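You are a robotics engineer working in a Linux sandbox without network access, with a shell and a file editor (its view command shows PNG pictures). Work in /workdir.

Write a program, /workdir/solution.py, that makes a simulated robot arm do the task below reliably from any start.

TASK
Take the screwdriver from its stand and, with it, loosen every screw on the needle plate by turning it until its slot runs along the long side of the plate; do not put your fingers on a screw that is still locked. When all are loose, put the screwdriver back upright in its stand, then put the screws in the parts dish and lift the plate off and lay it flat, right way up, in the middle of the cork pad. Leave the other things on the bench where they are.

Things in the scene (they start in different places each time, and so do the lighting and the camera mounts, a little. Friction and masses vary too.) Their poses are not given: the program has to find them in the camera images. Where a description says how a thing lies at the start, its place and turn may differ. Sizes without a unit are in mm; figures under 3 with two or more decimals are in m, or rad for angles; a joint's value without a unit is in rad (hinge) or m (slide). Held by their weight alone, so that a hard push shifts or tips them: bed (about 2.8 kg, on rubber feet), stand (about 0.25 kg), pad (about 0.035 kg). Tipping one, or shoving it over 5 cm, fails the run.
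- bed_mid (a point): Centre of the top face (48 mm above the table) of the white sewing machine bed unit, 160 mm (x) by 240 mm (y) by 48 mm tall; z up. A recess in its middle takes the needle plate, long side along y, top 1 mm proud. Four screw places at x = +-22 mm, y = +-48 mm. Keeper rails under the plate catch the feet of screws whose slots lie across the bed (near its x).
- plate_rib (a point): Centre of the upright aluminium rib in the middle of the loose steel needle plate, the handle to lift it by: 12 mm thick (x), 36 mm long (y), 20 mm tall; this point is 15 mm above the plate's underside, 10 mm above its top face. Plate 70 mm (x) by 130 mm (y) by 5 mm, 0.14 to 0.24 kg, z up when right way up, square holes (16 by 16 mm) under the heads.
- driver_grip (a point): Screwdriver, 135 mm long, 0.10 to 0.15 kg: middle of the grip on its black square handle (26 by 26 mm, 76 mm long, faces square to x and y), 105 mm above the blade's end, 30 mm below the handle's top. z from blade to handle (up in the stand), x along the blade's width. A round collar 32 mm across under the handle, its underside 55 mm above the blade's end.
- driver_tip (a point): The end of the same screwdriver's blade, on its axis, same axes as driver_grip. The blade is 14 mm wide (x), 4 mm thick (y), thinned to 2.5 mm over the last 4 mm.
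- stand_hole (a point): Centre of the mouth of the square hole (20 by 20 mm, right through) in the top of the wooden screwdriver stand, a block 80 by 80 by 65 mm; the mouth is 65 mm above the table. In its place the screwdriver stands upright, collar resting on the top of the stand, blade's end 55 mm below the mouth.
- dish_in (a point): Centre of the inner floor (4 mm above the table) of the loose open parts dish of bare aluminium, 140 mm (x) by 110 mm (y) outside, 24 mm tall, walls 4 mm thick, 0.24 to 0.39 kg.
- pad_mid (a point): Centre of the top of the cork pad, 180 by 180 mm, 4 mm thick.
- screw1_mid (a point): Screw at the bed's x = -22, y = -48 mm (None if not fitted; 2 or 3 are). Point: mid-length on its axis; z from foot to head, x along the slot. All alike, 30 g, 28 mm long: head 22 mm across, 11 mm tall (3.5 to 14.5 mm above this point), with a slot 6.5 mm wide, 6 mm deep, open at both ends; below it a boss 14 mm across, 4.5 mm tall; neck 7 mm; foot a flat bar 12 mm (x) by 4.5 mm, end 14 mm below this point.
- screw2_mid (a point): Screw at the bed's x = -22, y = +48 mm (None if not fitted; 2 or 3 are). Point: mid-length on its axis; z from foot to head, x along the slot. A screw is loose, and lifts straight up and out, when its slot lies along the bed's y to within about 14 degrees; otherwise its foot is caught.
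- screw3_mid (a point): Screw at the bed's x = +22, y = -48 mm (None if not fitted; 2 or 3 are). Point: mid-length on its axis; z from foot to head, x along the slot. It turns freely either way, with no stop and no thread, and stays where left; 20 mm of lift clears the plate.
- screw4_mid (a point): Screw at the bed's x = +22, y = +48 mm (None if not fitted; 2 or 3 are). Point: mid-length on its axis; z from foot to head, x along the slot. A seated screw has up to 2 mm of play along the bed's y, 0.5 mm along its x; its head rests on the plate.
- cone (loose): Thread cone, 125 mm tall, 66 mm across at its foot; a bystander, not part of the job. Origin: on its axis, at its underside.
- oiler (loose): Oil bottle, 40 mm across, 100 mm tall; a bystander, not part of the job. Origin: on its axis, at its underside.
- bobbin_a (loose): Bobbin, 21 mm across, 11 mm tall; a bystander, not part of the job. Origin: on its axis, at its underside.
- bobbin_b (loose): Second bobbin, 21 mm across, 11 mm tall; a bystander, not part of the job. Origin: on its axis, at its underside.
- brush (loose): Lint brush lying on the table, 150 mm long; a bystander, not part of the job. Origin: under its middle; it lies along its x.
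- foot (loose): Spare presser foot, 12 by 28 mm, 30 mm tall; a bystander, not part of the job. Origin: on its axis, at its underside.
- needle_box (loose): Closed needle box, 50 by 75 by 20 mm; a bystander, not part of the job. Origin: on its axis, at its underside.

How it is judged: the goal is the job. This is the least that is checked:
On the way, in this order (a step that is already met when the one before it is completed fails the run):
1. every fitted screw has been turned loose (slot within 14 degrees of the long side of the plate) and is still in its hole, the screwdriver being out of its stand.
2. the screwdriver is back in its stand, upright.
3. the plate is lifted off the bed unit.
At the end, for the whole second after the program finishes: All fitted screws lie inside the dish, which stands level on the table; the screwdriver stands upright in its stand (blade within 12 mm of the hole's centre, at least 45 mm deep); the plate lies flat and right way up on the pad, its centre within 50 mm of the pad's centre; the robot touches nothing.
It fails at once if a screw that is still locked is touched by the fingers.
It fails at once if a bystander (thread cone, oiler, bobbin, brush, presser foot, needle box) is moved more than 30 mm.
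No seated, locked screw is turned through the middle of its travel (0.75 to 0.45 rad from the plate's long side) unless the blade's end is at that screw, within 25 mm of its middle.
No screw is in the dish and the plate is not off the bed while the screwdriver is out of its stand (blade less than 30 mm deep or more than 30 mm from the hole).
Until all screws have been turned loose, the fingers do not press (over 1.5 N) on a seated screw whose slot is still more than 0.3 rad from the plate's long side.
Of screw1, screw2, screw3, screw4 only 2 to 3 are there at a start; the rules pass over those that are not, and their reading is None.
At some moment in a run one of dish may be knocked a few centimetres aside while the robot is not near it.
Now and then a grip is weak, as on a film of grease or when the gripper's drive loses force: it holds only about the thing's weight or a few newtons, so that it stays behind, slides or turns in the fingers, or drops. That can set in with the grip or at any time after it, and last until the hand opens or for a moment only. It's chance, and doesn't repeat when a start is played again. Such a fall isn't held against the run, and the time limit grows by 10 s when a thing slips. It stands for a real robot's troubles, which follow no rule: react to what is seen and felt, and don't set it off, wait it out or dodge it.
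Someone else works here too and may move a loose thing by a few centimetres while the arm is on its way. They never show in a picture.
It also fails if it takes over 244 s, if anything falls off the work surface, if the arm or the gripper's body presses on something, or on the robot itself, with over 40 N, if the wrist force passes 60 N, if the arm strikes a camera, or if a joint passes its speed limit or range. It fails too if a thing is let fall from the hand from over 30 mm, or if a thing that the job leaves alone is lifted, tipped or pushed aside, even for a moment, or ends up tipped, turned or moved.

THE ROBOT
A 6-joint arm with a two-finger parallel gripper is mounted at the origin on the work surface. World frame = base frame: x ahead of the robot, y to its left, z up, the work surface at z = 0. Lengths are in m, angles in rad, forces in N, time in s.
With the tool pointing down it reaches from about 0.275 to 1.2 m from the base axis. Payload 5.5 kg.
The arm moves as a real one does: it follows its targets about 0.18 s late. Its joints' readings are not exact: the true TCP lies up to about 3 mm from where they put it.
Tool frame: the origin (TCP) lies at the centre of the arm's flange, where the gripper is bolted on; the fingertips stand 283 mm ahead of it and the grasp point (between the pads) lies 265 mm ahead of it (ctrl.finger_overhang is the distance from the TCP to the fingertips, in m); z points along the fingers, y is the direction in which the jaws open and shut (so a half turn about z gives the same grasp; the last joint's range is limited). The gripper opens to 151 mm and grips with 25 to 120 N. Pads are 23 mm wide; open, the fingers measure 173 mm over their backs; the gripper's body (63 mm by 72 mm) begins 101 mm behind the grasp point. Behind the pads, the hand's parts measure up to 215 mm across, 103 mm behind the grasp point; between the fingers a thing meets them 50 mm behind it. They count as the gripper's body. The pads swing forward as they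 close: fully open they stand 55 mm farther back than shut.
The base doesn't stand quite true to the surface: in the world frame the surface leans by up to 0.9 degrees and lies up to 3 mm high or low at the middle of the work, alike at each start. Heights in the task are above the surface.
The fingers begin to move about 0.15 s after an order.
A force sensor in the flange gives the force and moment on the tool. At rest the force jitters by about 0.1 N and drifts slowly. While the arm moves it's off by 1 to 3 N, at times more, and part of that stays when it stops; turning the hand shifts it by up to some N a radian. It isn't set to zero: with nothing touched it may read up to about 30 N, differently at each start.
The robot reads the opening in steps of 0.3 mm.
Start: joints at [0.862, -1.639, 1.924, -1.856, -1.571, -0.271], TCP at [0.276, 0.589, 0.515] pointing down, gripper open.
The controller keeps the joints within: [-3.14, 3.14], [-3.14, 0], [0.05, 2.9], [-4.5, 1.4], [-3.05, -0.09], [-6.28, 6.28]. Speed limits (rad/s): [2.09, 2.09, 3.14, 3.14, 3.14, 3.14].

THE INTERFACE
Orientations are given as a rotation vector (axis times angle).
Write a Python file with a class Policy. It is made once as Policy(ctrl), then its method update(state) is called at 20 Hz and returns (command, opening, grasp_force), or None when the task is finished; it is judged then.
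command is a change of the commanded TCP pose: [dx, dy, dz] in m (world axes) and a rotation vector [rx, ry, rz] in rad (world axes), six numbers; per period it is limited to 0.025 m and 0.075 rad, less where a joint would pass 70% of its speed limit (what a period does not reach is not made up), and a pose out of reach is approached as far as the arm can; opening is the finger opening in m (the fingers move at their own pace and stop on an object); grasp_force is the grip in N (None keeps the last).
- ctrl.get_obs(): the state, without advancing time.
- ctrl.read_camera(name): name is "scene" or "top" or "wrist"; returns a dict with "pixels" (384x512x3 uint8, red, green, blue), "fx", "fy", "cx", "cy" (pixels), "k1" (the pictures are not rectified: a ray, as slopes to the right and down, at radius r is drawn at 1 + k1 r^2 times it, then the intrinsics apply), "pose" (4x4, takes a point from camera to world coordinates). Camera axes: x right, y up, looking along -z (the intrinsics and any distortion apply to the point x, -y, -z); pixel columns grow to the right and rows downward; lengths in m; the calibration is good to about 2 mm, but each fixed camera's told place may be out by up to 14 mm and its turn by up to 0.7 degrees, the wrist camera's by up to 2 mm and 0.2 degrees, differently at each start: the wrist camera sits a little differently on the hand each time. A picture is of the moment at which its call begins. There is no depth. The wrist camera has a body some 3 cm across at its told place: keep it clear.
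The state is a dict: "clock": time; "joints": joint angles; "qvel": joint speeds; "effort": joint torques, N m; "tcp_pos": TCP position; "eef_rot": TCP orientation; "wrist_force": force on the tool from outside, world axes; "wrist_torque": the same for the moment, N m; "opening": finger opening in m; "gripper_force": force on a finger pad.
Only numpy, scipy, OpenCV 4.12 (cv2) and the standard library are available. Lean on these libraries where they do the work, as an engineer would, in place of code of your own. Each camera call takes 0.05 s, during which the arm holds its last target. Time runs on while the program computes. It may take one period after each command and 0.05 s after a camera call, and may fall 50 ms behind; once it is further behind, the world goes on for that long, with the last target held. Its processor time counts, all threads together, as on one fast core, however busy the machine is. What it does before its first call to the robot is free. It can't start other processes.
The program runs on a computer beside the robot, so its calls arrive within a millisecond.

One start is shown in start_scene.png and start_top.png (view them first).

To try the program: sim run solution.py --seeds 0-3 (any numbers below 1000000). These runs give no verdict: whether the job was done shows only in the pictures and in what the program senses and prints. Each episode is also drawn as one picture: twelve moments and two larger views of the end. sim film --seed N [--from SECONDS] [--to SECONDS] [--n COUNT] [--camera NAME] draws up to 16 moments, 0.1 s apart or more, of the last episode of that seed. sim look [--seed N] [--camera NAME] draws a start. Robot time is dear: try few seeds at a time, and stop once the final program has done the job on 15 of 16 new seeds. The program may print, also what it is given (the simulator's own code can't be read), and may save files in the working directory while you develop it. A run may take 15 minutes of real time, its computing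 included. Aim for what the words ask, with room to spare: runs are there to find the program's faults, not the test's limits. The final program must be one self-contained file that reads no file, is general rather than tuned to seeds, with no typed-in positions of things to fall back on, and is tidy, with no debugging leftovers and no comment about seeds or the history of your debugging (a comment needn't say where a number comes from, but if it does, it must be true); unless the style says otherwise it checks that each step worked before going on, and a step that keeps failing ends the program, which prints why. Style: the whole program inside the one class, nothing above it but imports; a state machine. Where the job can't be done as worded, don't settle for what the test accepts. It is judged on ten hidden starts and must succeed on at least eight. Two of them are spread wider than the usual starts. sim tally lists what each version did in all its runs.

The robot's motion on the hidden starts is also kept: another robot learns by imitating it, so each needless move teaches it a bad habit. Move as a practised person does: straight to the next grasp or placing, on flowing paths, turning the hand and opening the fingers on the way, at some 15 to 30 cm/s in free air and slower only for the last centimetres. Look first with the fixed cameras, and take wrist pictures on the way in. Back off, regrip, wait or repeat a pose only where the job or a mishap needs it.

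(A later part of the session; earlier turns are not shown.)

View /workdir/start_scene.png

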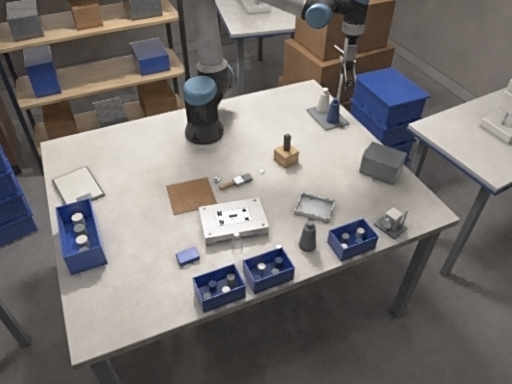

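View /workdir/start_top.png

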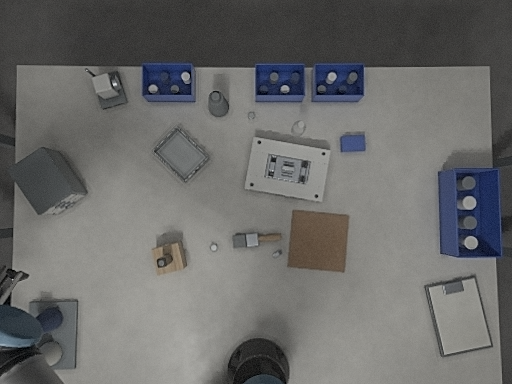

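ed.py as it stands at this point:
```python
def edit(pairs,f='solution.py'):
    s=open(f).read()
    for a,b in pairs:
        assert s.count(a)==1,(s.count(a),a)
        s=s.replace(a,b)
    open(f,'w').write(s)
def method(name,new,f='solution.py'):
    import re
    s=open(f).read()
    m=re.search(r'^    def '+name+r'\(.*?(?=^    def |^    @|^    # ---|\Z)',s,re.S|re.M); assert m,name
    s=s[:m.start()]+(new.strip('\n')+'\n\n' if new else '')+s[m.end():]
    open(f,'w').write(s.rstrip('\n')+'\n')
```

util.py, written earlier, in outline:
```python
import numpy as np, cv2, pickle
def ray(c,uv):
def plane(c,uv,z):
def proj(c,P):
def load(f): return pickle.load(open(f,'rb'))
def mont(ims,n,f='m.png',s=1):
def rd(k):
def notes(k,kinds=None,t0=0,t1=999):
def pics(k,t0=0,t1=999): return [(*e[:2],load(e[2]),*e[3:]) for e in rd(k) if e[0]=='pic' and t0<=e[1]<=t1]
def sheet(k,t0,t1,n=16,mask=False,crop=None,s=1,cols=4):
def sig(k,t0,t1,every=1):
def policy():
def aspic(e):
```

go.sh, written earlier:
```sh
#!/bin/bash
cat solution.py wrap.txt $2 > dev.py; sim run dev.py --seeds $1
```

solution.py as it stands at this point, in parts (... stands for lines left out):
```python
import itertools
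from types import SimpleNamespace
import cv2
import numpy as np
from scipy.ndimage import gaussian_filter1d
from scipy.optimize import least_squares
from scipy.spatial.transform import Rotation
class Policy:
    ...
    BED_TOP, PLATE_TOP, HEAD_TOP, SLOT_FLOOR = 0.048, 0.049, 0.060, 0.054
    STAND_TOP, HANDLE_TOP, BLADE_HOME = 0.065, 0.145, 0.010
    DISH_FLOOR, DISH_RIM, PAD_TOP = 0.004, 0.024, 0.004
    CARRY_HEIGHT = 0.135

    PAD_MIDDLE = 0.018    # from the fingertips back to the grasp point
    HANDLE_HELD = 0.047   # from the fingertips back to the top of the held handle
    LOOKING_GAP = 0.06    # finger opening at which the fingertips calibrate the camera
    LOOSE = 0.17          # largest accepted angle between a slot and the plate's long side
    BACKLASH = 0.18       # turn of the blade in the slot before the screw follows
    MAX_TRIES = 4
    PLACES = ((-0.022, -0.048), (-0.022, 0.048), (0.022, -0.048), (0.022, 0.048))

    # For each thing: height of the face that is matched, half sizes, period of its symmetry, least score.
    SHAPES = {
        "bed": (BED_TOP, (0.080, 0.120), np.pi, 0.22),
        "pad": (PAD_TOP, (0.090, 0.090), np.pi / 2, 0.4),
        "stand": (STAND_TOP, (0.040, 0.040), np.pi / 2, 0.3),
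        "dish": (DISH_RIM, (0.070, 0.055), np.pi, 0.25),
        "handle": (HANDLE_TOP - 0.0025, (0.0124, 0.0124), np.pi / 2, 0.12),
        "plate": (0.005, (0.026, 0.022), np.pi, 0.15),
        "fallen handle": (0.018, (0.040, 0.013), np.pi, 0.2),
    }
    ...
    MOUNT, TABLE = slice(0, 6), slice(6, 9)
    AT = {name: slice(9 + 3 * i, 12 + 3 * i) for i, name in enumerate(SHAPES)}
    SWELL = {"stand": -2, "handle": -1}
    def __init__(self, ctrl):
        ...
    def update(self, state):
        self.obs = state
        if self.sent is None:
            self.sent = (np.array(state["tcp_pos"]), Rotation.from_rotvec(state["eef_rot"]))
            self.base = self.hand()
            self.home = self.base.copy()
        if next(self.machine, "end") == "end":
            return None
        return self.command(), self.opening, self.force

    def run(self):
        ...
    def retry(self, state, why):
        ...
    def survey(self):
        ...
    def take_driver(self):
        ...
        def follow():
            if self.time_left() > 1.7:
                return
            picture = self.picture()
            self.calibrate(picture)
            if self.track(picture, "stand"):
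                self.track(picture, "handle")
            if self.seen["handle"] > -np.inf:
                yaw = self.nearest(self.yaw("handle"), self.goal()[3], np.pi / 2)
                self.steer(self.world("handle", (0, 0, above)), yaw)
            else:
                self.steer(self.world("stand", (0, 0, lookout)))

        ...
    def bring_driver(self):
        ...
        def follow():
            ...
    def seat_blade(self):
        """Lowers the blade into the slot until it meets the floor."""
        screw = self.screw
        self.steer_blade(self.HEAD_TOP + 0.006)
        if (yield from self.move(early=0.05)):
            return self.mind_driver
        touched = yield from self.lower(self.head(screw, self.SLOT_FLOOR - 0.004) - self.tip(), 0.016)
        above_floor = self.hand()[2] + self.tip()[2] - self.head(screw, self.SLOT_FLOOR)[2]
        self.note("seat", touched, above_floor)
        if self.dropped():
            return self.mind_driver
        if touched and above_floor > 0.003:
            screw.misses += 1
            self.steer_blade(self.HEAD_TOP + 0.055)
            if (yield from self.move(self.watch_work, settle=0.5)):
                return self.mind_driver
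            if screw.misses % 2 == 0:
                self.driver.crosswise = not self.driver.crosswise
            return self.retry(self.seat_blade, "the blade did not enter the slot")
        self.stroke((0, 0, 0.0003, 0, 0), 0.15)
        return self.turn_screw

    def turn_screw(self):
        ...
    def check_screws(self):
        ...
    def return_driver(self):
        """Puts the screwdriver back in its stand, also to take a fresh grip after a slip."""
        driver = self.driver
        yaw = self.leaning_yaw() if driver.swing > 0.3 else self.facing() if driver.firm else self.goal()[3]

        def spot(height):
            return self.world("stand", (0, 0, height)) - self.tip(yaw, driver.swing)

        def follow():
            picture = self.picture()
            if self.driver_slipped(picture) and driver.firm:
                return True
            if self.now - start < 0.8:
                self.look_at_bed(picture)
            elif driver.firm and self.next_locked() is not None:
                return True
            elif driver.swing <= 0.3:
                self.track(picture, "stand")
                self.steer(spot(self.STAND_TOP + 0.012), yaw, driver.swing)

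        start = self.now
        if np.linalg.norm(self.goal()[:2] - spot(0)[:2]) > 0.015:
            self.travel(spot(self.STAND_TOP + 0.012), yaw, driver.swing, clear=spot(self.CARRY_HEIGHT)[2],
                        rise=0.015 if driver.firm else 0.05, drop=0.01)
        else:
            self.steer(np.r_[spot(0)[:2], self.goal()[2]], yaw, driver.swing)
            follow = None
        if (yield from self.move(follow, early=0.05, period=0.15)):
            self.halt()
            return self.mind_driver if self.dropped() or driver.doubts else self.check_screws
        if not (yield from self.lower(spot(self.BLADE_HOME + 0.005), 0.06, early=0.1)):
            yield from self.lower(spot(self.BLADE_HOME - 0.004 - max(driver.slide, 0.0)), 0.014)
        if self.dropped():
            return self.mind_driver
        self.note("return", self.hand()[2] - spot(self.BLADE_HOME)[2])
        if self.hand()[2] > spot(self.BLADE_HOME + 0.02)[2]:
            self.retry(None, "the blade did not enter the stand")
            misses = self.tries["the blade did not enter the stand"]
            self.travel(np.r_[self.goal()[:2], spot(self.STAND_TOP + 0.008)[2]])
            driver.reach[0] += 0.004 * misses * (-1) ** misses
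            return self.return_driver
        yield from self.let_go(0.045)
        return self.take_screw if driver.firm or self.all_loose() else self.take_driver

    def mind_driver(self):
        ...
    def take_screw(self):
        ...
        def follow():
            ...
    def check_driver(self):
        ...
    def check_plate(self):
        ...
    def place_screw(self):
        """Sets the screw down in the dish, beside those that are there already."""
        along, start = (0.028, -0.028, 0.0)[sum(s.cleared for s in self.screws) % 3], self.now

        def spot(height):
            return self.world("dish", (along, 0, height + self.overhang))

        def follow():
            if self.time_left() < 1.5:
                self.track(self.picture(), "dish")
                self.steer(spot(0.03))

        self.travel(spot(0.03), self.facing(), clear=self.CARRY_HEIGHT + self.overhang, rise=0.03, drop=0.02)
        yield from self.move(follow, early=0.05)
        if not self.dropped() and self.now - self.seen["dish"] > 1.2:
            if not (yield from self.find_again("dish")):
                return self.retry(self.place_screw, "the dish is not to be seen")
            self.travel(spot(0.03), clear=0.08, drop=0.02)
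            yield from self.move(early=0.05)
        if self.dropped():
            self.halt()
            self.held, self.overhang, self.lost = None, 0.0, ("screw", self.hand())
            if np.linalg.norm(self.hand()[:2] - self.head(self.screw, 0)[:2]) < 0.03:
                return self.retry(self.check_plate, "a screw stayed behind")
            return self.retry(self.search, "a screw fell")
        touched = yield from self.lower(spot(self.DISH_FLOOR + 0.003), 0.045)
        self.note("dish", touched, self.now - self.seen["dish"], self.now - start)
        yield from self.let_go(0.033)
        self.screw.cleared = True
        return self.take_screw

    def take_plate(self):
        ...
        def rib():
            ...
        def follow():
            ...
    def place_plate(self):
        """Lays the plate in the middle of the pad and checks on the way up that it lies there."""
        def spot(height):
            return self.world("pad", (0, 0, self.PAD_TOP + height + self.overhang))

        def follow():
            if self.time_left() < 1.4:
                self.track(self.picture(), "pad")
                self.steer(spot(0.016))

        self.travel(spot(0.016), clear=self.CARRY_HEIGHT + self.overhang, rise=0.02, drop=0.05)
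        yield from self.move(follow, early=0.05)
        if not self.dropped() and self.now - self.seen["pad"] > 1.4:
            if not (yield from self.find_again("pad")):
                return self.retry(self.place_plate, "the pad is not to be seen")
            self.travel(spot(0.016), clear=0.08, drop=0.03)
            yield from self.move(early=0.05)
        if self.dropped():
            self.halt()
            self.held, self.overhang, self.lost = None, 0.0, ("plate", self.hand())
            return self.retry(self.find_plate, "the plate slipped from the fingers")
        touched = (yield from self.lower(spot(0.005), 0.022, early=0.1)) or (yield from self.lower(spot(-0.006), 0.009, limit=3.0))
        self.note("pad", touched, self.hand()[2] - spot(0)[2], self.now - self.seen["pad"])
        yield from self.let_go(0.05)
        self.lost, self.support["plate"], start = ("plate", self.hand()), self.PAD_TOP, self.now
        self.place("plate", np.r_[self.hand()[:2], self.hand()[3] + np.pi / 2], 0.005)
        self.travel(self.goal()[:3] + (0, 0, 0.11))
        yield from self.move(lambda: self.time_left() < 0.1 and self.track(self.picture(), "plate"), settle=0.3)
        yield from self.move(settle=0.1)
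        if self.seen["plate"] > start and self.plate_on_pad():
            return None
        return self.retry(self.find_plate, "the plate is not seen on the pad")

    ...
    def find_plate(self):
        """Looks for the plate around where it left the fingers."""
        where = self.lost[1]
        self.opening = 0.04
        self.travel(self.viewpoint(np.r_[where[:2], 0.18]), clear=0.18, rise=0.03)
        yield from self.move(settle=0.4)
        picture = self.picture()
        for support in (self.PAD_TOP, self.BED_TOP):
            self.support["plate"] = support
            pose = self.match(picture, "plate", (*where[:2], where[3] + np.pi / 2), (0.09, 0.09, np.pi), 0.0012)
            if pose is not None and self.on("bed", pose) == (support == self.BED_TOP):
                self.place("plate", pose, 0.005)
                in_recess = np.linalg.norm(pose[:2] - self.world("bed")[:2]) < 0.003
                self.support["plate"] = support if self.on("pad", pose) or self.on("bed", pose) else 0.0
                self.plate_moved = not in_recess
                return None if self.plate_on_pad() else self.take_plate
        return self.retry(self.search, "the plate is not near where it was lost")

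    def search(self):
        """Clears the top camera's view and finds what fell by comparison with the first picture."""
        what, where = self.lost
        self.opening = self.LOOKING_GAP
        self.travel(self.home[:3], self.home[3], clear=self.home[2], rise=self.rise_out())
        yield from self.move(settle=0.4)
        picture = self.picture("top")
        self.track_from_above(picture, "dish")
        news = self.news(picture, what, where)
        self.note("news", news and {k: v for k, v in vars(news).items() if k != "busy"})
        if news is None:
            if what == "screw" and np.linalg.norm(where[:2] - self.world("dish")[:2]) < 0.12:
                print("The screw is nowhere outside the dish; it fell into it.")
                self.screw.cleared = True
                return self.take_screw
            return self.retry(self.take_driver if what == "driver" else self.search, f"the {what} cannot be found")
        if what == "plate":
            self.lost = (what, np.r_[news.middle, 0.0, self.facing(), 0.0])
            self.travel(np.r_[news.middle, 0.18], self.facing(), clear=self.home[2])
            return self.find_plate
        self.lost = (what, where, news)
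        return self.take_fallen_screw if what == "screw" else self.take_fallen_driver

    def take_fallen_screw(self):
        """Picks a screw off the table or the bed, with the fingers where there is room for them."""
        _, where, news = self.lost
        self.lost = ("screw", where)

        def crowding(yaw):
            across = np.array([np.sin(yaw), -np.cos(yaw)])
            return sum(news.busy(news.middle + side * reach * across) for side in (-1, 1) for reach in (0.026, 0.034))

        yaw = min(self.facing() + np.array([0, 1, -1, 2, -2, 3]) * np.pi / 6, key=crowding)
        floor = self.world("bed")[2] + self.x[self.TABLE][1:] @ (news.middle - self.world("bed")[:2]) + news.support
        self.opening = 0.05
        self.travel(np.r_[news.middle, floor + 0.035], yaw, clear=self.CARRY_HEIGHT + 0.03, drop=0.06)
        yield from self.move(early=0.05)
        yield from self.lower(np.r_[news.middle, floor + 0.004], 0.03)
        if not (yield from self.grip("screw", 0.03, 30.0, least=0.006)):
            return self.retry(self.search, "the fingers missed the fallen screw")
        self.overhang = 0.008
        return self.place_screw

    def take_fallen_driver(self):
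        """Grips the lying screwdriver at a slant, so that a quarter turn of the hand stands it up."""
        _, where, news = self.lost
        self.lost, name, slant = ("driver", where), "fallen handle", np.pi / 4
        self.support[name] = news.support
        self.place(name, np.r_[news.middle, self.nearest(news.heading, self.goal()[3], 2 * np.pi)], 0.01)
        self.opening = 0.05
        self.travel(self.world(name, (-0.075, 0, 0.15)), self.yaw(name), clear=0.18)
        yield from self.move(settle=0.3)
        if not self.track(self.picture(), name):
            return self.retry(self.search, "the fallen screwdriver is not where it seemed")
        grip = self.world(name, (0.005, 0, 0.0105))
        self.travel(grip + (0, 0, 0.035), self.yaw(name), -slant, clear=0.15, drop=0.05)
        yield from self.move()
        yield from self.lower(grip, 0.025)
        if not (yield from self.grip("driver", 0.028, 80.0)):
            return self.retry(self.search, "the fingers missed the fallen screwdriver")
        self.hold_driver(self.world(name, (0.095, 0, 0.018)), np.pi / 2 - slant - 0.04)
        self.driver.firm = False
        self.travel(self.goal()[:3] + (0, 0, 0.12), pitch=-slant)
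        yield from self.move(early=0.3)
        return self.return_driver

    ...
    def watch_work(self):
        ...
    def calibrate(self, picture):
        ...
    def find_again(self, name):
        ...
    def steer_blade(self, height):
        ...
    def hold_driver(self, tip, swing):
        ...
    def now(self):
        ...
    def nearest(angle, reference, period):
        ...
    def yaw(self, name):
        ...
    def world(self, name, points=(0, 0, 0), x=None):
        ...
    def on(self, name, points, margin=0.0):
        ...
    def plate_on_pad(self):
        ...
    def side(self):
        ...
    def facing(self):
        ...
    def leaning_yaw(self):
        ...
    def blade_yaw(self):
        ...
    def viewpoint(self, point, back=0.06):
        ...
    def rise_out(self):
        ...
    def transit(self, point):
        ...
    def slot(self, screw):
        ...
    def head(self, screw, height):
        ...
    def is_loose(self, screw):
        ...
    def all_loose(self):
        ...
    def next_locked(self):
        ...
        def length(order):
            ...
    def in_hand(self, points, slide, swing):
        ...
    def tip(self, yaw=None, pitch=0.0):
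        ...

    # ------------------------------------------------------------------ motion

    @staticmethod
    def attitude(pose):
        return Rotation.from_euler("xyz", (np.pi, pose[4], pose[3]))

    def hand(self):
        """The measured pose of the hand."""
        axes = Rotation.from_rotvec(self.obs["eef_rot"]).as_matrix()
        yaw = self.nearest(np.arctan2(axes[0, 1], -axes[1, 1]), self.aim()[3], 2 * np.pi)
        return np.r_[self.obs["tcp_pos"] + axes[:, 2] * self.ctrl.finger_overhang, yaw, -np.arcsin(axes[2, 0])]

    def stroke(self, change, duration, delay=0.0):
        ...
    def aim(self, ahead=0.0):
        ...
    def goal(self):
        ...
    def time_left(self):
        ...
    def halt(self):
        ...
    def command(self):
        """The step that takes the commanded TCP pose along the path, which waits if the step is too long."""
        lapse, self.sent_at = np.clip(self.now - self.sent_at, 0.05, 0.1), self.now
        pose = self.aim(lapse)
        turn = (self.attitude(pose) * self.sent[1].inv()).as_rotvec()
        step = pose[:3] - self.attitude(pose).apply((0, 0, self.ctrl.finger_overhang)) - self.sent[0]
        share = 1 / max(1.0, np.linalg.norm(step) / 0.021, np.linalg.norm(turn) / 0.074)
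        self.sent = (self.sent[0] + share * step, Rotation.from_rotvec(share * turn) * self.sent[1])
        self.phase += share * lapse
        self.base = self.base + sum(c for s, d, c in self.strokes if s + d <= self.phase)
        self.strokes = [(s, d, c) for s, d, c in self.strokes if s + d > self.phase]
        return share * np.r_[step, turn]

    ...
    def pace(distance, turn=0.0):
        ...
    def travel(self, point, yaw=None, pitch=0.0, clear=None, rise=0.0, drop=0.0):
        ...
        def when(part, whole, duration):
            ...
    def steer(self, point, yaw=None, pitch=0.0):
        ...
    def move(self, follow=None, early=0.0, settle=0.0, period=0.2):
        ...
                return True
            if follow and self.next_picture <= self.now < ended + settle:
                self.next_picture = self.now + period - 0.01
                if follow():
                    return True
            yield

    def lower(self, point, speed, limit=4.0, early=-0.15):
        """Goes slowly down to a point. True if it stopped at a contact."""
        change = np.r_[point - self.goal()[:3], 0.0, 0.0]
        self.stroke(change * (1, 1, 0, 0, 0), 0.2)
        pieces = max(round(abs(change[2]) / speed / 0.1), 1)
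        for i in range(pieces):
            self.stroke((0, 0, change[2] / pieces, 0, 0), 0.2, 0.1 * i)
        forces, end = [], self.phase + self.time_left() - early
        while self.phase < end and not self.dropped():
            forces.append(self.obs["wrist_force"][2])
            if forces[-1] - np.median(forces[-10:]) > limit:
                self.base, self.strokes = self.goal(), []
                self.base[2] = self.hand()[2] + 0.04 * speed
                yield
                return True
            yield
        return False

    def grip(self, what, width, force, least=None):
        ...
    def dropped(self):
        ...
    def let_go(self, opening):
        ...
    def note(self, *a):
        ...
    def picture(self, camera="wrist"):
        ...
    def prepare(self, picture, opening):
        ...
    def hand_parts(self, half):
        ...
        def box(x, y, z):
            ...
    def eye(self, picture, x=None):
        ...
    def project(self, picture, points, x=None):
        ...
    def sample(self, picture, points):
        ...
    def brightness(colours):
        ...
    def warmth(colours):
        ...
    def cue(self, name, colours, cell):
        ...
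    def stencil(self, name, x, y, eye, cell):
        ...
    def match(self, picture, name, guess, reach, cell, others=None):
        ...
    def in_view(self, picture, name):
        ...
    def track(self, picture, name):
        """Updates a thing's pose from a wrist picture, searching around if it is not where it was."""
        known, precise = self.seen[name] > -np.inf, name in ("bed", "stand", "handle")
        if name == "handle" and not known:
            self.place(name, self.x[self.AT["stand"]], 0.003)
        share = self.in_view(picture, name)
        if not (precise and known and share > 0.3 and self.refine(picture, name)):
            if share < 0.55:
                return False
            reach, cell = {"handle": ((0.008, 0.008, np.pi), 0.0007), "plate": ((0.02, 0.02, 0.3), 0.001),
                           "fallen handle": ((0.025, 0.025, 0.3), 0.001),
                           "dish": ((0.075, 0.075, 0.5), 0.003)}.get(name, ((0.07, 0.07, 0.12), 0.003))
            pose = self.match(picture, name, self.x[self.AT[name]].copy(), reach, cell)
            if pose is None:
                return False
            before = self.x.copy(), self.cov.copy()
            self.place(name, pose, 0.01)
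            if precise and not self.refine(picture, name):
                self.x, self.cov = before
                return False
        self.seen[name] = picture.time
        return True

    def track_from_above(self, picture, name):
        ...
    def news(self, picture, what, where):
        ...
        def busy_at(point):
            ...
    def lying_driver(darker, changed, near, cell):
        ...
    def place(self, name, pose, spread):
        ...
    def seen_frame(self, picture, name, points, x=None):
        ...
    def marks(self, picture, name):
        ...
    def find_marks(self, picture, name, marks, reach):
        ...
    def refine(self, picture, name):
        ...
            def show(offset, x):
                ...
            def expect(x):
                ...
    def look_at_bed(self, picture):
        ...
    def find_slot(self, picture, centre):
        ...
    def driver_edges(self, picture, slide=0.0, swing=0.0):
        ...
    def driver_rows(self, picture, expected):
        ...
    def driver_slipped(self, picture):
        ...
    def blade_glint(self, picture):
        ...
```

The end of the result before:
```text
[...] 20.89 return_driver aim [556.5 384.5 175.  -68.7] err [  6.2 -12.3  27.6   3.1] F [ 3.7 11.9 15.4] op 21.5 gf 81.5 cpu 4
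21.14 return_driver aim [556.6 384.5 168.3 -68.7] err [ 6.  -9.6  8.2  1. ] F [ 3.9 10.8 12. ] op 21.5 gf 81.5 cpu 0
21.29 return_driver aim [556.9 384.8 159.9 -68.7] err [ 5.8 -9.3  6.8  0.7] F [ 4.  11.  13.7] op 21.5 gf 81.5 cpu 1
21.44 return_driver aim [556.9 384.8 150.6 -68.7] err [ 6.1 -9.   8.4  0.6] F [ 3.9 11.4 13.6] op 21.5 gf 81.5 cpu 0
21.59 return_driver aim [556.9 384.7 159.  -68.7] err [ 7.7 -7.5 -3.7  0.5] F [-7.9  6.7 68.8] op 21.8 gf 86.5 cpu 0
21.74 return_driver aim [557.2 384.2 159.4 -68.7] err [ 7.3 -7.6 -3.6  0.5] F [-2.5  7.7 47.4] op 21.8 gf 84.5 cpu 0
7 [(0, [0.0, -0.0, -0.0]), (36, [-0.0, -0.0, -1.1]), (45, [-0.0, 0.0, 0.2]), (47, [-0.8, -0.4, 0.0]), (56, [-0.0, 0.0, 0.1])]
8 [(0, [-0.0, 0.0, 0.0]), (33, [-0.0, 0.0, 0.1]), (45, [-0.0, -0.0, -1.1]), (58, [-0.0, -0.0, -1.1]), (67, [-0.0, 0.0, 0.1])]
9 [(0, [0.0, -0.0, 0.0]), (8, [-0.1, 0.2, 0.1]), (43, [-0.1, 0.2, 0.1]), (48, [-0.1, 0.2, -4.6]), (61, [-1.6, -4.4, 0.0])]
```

```bash
cd /workdir; python3 - <<'E'
from ed import *
edit([
('''        share = 1 / max(1.0, np.linalg.norm(step) / 0.021, np.linalg.norm(turn) / 0.074)
''','''        length, angle = np.linalg.norm(step), np.linalg.norm(turn)
        sweep = length / np.linalg.norm(self.sent[0][:2])
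        share = 1 / max(1.0, length / 0.022, angle / 0.074, sweep / 0.055, (1 + abs(pose[4])) * (angle + sweep) / 0.1)
'''),
('"""The step that takes the commanded TCP pose along the path, which waits if the step is too long."""',
 '"""The next step of the commanded TCP pose; the path waits where a step would be too much for the joints."""'),
('''    def lower(self''','''    def rest(self):
        """Ends the path in free air and makes up whatever part of it the controller has cut off."""
        if not (yield from self.move(settle=0.5)):
            self.sent = self.measured()
            yield from self.move(settle=0.2)

    def lower(self'''),
('''    def hand(self):''','''    def measured(self):
        return np.array(self.obs["tcp_pos"]), Rotation.from_rotvec(self.obs["eef_rot"])

    def hand(self):'''),
('self.sent = (np.array(state["tcp_pos"]), Rotation.from_rotvec(state["eef_rot"]))','self.sent = self.measured()'),
('''        axes = Rotation.from_rotvec(self.obs["eef_rot"]).as_matrix()
''','''        place, turn = self.measured()
        axes = turn.as_matrix()
'''),
('np.r_[self.obs["tcp_pos"] + axes','np.r_[place + axes'),
('''            if screw.misses % 2 == 0:''','''            yield from self.rest()
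            if screw.misses % 2 == 0:'''),
('''        yield from self.move(settle=0.4)
        picture = self.picture("top")''','''        yield from self.rest()
        picture = self.picture("top")'''),
('''drop=0.05)
        yield from self.move()
        yield from self.lower(grip, 0.025)''','''drop=0.05)
        yield from self.rest()
        yield from self.lower(grip, 0.02)'''),
('floor + 0.004], 0.03)','floor + 0.004], 0.02)'),
('''            elif driver.swing <= 0.3:
                self.track(picture, "stand")
                self.steer(spot(self.STAND_TOP + 0.012), yaw''','''            else:
                self.track(picture, "stand")
                self.steer(spot(above), yaw'''),
('''        start = self.now
        if np.linalg.norm(self.goal()[:2] - spot(0)[:2]) > 0.015:
            self.travel(spot(self.STAND_TOP + 0.012), yaw''','''        start, above = self.now, self.STAND_TOP + (0.008 if driver.firm else 0.02)
        if np.linalg.norm(self.goal()[:2] - spot(0)[:2]) > 0.015:
            self.travel(spot(above), yaw'''),
('''        if not (yield from self.lower(spot(self.BLADE_HOME + 0.005), 0.06, early=0.1)):
            yield from self.lower(spot(self.BLADE_HOME - 0.004 - max(driver.slide, 0.0)), 0.014)
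''','''        if not driver.firm:
            yield from self.rest()
        stages = ((self.STAND_TOP - 0.007, 0.022, 0.1), (self.BLADE_HOME + 0.005, 0.08 if driver.firm else 0.025, 0.1),
                  (self.BLADE_HOME - 0.004 - max(driver.slide, 0.0), 0.014, -0.15))
        for height, speed, early in stages:
            if spot(height)[2] < self.goal()[2] and (yield from self.lower(spot(height), speed, early=early)):
                break
'''),
('''        if name == "handle" and not known:
            self.place(name, self.x[self.AT["stand"]], 0.003)
''','''        if name == "handle":
            sight = self.eye(picture)[1] - self.world("stand", (0, 0, self.HANDLE_TOP))
            if np.linalg.norm(sight[:2]) > 0.7 * sight[2]:
                return False
            if not known:
                self.place(name, self.x[self.AT["stand"]], 0.003)
'''),
('pose = self.match(picture, name, self.x[self.AT[name]].copy(), reach, cell)','pose = self.match(picture, name, self.x[self.AT["stand" if name == "handle" else name]].copy(), reach, cell)'),
('BACKLASH = 0.18 ','BACKLASH = 0.17 '),('LOOSE = 0.17 ','LOOSE = 0.18 '),
('''            return self.world("dish", (along, 0, height + self.overhang))''','''            return self.viewpoint(self.world("dish", (0, 0, height + self.overhang)), along)'''),
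('(0.028, -0.028, 0.0)[','(-0.028, 0.028, 0.0)['),
('self.DISH_FLOOR + 0.003), 0.045)','self.DISH_FLOOR + 0.003), 0.04)'),
])
E
sed 's/WHEN/1.15/' inj_drv.txt > inj.txt; ./go.sh 8 inj.txt & sleep 3; sed 's/WHEN/7.0/' inj_drv.txt > inj2.txt; cat solution.py wrap.txt inj2.txt > dev2.py; wait; sim run dev2.py --seeds 10-11
```

```text
seed 8: ran (91.97 s, 1.02 s of it while the program computed)
  peaks (forces smoothed over 0.04 s; joint_speed as a share of its limit): {'wrist_N': 18.25, 'joint_speed': 0.43}; upsets: ['dish knocked at 23.8 s', 'dish was moved 16 mm at 72.3 s']
  printed:
    log 12
    INJECT driver 5.4
    5.9 mind 0.0044 -0.253 0.0003
    5.9 s: the screwdriver fell
    9.5 level 0.7344288
    9.5 news {'middle': array([0.51299816, 0.11013884]), 'heading': np.float64(1.7453292519943295), 'support': np.float64(0.0)}
    27.1 return 0.0057
    32.3 mind 0.0139 -0.0052 0.0241
    32.3 s: the screwdriver slid in the fingers
    36.7 return -0.0008
    40.8 mind 0.0059 -0.0045 0.0241
    40.8 s: the screwdriver slid in the fingers
    46.2 return 0.0004
    51.9 blade 0.4053 False [0.44 0.46 0.38 0.29 0.42 0.46 0.52 0.49 0.51]
    53.4 seat True -0.0016
    59.8 seat True -0.0019
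    66.6 return -0.0003
    69.5 slot 1.5254 [-0.001   0.0002]
    74.0 dish False 1.1 3.3
    77.0 slot 1.5247 [ 0. -0.]
    81.7 dish False 1.1 3.5
    89.4 pad True -0.0013 1.7
    end 90.7 mount/table [ 0.4  0.4 -0.9  1.5  3.1  1.   0.1 -1.9  3.2]
seed 8 drawn, picture: /workdir/pics/film_19_8.png
1 run
seed 10: stopped at 12.44 s: the force at the wrist passed 60 N (12.44 s, 0.68 s of it while the program computed)
  peaks (forces smoothed over 0.04 s; joint_speed as a share of its limit): {'wrist_N': 61.16, 'joint_speed': 0.4}
  printed:
    log 13
    7.1 blade -0.033 False [0.32 0.58 0.21 0.71 0.76 0.72 0.62]
    8.5 seat True -0.0007
    INJECT driver 11.9
seed 11: ran (65.09 s, 0.69 s of it while the program computed)
  peaks (forces smoothed over 0.04 s; joint_speed as a share of its limit): {'wrist_N': 20.42, 'joint_speed': 0.43}; upsets: ['dish knocked at 26.2 s']
  printed:
    log 14
    5.8 blade 0.2687 False [0.14 0.34 0.03 0.62 0.69]
    7.3 seat True -0.0016
    INJECT driver 11.3
    12.1 mind 0.0169 -0.0152 0.0223
    12.1 s: the screwdriver slid in the fingers
    17.6 return 0.0142
    21.7 blade -0.1376 False [0.63 0.42 0.46 0.27 0.49]
    23.2 seat True -0.0012
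    28.7 seat True -0.0011
    34.0 return -0.0004
    36.0 slot 1.5884 [-0.0006 -0.    ]
    40.2 dish False 0.95 2.95
    42.9 slot 1.7126 [0.0001 0.0001]
    47.3 dish False 1.0 3.2
    49.9 slot 1.5316 [-0.0004  0.0001]
    54.5 dish False 1.0 3.4
    62.6 pad True -0.0002 1.45
    end 63.8 mount/table [-1.3  2.1  0.8 -2.7  2.2 -2.1  1.5 -1.2  6.1]
seed 10 drawn, picture: /workdir/pics/film_21_10.png
seed 11 drawn, picture: /workdir/pics/film_21_11.png
2 run
```

```bash
cd /workdir; python3 -c "
from util import *
sig(13,11.7,12.5);notes(13,['rows'],11,13);print();sig(12,31.3,33,2);notes(12,['rows'],31,35);print();sig(12,39.9,41.2,2);notes(12,['rows'],39.5,46);print();notes(14,['rows'],11,17);sheet(12,31,42,16,False,crop=(176,120,336,280),s=2.5)"
```

View /workdir/m.png

```text
11.72 turn_screw aim [ 547.3 -122.8  173.4   33.2] err [ 2.8 16.9 -0.1 13.5] F [ 3.8 21.3 11.4] op 24.4 gf 59.9 cpu 0
11.78 turn_screw aim [ 546.6 -127.1  173.4   29.8] err [ 2.9 17.7 -0.1 14.1] F [ 4.8 22.9 11.3] op 24.4 gf 59.9 cpu 0
11.82 turn_screw aim [ 545.7 -132.5  173.4   25.4] err [ 2.5 15.5 -0.1 12.3] F [ 4.3 22.6 10.8] op 24.4 gf 59.9 cpu 24
11.93 turn_screw aim [ 545.1 -135.9  173.4   22.7] err [ 2.5 15.4 -0.1 12.3] F [ 4.8 21.8 10.2] op 24.4 gf 59.9 cpu 0
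11.97 turn_screw aim [ 544.6 -139.   173.4   20.3] err [ 2.5 15.2 -0.1 12.1] F [ 5.2 21.9 10.7] op 24.4 gf 59.9 cpu 0
12.03 turn_screw aim [ 543.8 -143.7  172.7   16.5] err [ 2.1 13.1  0.6 10.4] F [ 5.5 21.9 11. ] op 24.4 gf 59.9 cpu 20
12.12 turn_screw aim [ 543.5 -145.4  170.4   15.2] err [ 2.  11.8  2.9  9.4] F [ 5.4 22.3 12. ] op 28.2 gf 0.0 cpu 0
12.18 turn_screw aim [ 543.3 -146.6  167.1   14.2] err [ 1.7 10.2  6.2  8.2] F [ 5.5 22.5 12.7] op 28.5 gf 0.0 cpu 0
12.22 turn_screw aim [ 543.2 -147.4  159.3   13.5] err [ 1.1  5.9 12.3  4.8] F [ 5.9 21.1 13. ] op 28.5 gf 0.0 cpu 21
12.32 seat_blade aim [ 543.2 -147.5  156.3   13.5] err [ 1.2  3.9 14.4  3.3] F [ 4.6 24.3 40.7] op 23.2 gf 52.3 cpu 1
12.38 seat_blade aim [ 543.2 -147.6  154.5   13.5] err [ 2.2  2.1 15.4  2.2] F [ 3.9 27.6 61.6] op 22.3 gf 66.0 cpu 0
12.43 seat_blade aim [ 543.2 -147.6  153.9   13.5] err [ 3.6  0.3 14.7  1.5] F [ 5.9 25.3 80.1] op 22.3 gf 71.1 cpu 0
11.07 rows [ 0.2888 -0.1706]
11.28 rows [ 0.2217 -0.0925]
11.47 rows [ 0.5246 -0.0786]
11.68 rows [ 0.9324 -0.1288]
11.88 rows [ 0.6405 -0.2268]
12.07 rows [ 0.6627 -0.3139]
12.28 rows [ -6.2448 -20.174 ]

31.32 take_driver aim [558.1 380.6  99.2  22.2] err [0.3 0.2 0.4 0. ] F [-1.5  5.3 12.3] op 24.4 gf 59.8 cpu 0
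31.52 bring_driver aim [558.1 380.6 109.2  22.2] err [ 0.3  0.2 -9.6  0. ] F [-2.7  6.  12. ] op 24.4 gf 60.3 cpu 0
31.68 bring_driver aim [558.1 380.6 136.1  22.2] err [ -0.2  -0.  -31.9   0. ] F [-3.   6.2  8.4] op 25.9 gf 7.3 cpu 0
31.82 bring_driver aim [558.1 380.6 169.9  22.2] err [ -0.    0.  -47.7   0. ] F [-2.8  6.2  8.2] op 24.1 gf 64.8 cpu 0
31.98 mind_driver aim [558.  380.3 188.8  22.2] err [  0.4   0.5 -37.7   0. ] F [-2.9  6.8  8.9] op 24.1 gf 64.8 cpu 1
32.08 mind_driver aim [558.  380.3 188.8  22.2] err [  0.5   0.4 -18.9   0. ] F [-2.8  5.4 10.3] op 24.1 gf 64.8 cpu 0
32.17 mind_driver aim [558.  380.3 188.8  22.2] err [ 0.6  0.3 -7.1  0. ] F [-3.4  5.4  9.7] op 24.1 gf 64.8 cpu 0
32.33 return_driver aim [558.5 381.1 188.8  22.2] err [-0.4 -0.7 -1.6  0. ] F [-3.   5.2  8.6] op 24.1 gf 64.8 cpu 0
32.42 return_driver aim [558.5 381.1 188.8  22.2] err [-0.3 -0.4 -0.6  0. ] F [-3.9  5.1  8.3] op 24.1 gf 64.8 cpu 0
32.52 return_driver aim [558.5 381.1 188.8  22.2] err [-0.2 -0.2 -0.3  0. ] F [-4.1  5.2  8.4] op 24.1 gf 64.8 cpu 0
32.62 return_driver aim [558.5 381.1 188.8  22.2] err [-0.1 -0.1 -0.2  0. ] F [-3.8  4.9  8.2] op 24.1 gf 64.8 cpu 0
32.73 return_driver aim [558.5 381.1 188.8  22.2] err [-0.1 -0.  -0.1  0. ] F [-3.8  4.9  8.4] op 24.1 gf 64.8 cpu 0
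32.83 return_driver aim [558.5 381.1 188.8  22.2] err [-0.1  0.  -0.1  0. ] F [-3.8  5.1  8.4] op 24.1 gf 64.8 cpu 0
32.92 return_driver aim [558.5 381.1 188.8  22.2] err [-0.1  0.  -0.1  0. ] F [-3.9  5.2  8.4] op 24.1 gf 64.8 cpu 0
31.48 rows [-0.0717  0.0234]
31.62 rows [0.0789 0.252 ]
31.77 rows [-2.8914 -6.6953]
31.93 rows [ -4.2357 -10.8018]
32.27 rows [ -4.0143 -10.9972]

39.92 bring_driver aim [558.7 378.1 191.9  22.9] err [  0.3   2.4 -50.8  -0. ] F [-3.8  6.1  5.8] op 24.4 gf 59.8 cpu 7
40.08 bring_driver aim [557.  365.8 216.5  22.9] err [  2.2  13.3 -43.6   0. ] F [-1.7  5.8  7.2] op 25.6 gf 11.9 cpu 4
40.23 bring_driver aim [554.  343.7 223.5  22.9] err [  4.4  27.8 -22.3   0. ] F [-2.8  5.9  9.2] op 24.1 gf 64.7 cpu 6
40.38 mind_driver aim [550.6 319.2 223.5  22.9] err [ 5.5 35.6 -6.   0. ] F [-4.   7.2  8.9] op 24.1 gf 64.7 cpu 8
40.52 mind_driver aim [550.5 318.4 223.5  22.9] err [ 3.5 22.1 -2.1  0. ] F [-2.5  4.6  9.4] op 24.1 gf 64.7 cpu 0
40.62 mind_driver aim [550.5 318.4 223.5  22.9] err [ 1.6  9.6 -0.7 -0. ] F [-3.9  3.2  8.7] op 24.1 gf 64.7 cpu 0
40.73 return_driver aim [550.5 318.4 225.   22.9] err [ 0.3  1.3 -1.5 -0. ] F [-3.1  4.9  8.4] op 24.1 gf 64.7 cpu 20
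40.92 return_driver aim [550.5 318.4 229.7  22.9] err [-0.   0.3 -5.4 -0. ] F [-3.   5.5  8.6] op 24.1 gf 64.7 cpu 9
41.08 return_driver aim [550.8 320.8 230.7  22.9] err [-0.3 -2.3 -3.3 -0. ] F [-3.9  5.5  8.6] op 24.1 gf 64.7 cpu 5
39.52 rows [0.2224 0.0003]
39.67 rows [0.257 0.121]
39.83 rows [0.4316 0.0039]
39.98 rows [ 0.6513 -0.2836]
40.12 rows [ 0.7026 -0.4986]
40.27 rows [-1.5355 -4.8508]
40.42 rows [-1.7303 -4.8231]
40.77 rows [-1.6091 -4.8959]
40.83 rows [-1.5565 -4.9708]
40.98 rows [-1.5992 -4.9708]
41.12 rows [-1.6128 -4.8743]
41.27 rows [-1.613  -5.0106]
41.42 rows [-1.6213 -4.8718]
41.58 rows [-1.7869 -4.8583]
41.73 rows [-1.6886 -4.8238]
41.88 rows [-1.6654 -4.8299]

11.19 rows [0.5854 0.2356]
11.39 rows [0.4517 0.3582]
11.59 rows [ -6.2464 -22.6995]
11.79 rows [ -4.4248 -13.2061]
12.09 rows [ -4.2678 -13.3412]
12.14 rows [ -4.3084 -13.3393]
12.29 rows [ -4.8484 -13.3691]
12.44 rows [ -5.2691 -13.3835]
12.59 rows [ -5.2918 -13.3931]
12.74 rows [ -5.3273 -13.3972]
12.89 rows [ -5.2859 -13.3974]
13.04 rows [ -5.3521 -13.4313]
13.19 rows [ -5.4718 -13.4473]
13.34 rows [ -5.3486 -13.4152]
13.49 rows [ -5.3538 -13.4218]
13.64 rows [ -5.3989 -13.4442]
13.79 rows [ -5.3317 -13.4195]
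13.94 rows [ -5.3345 -13.4744]
```

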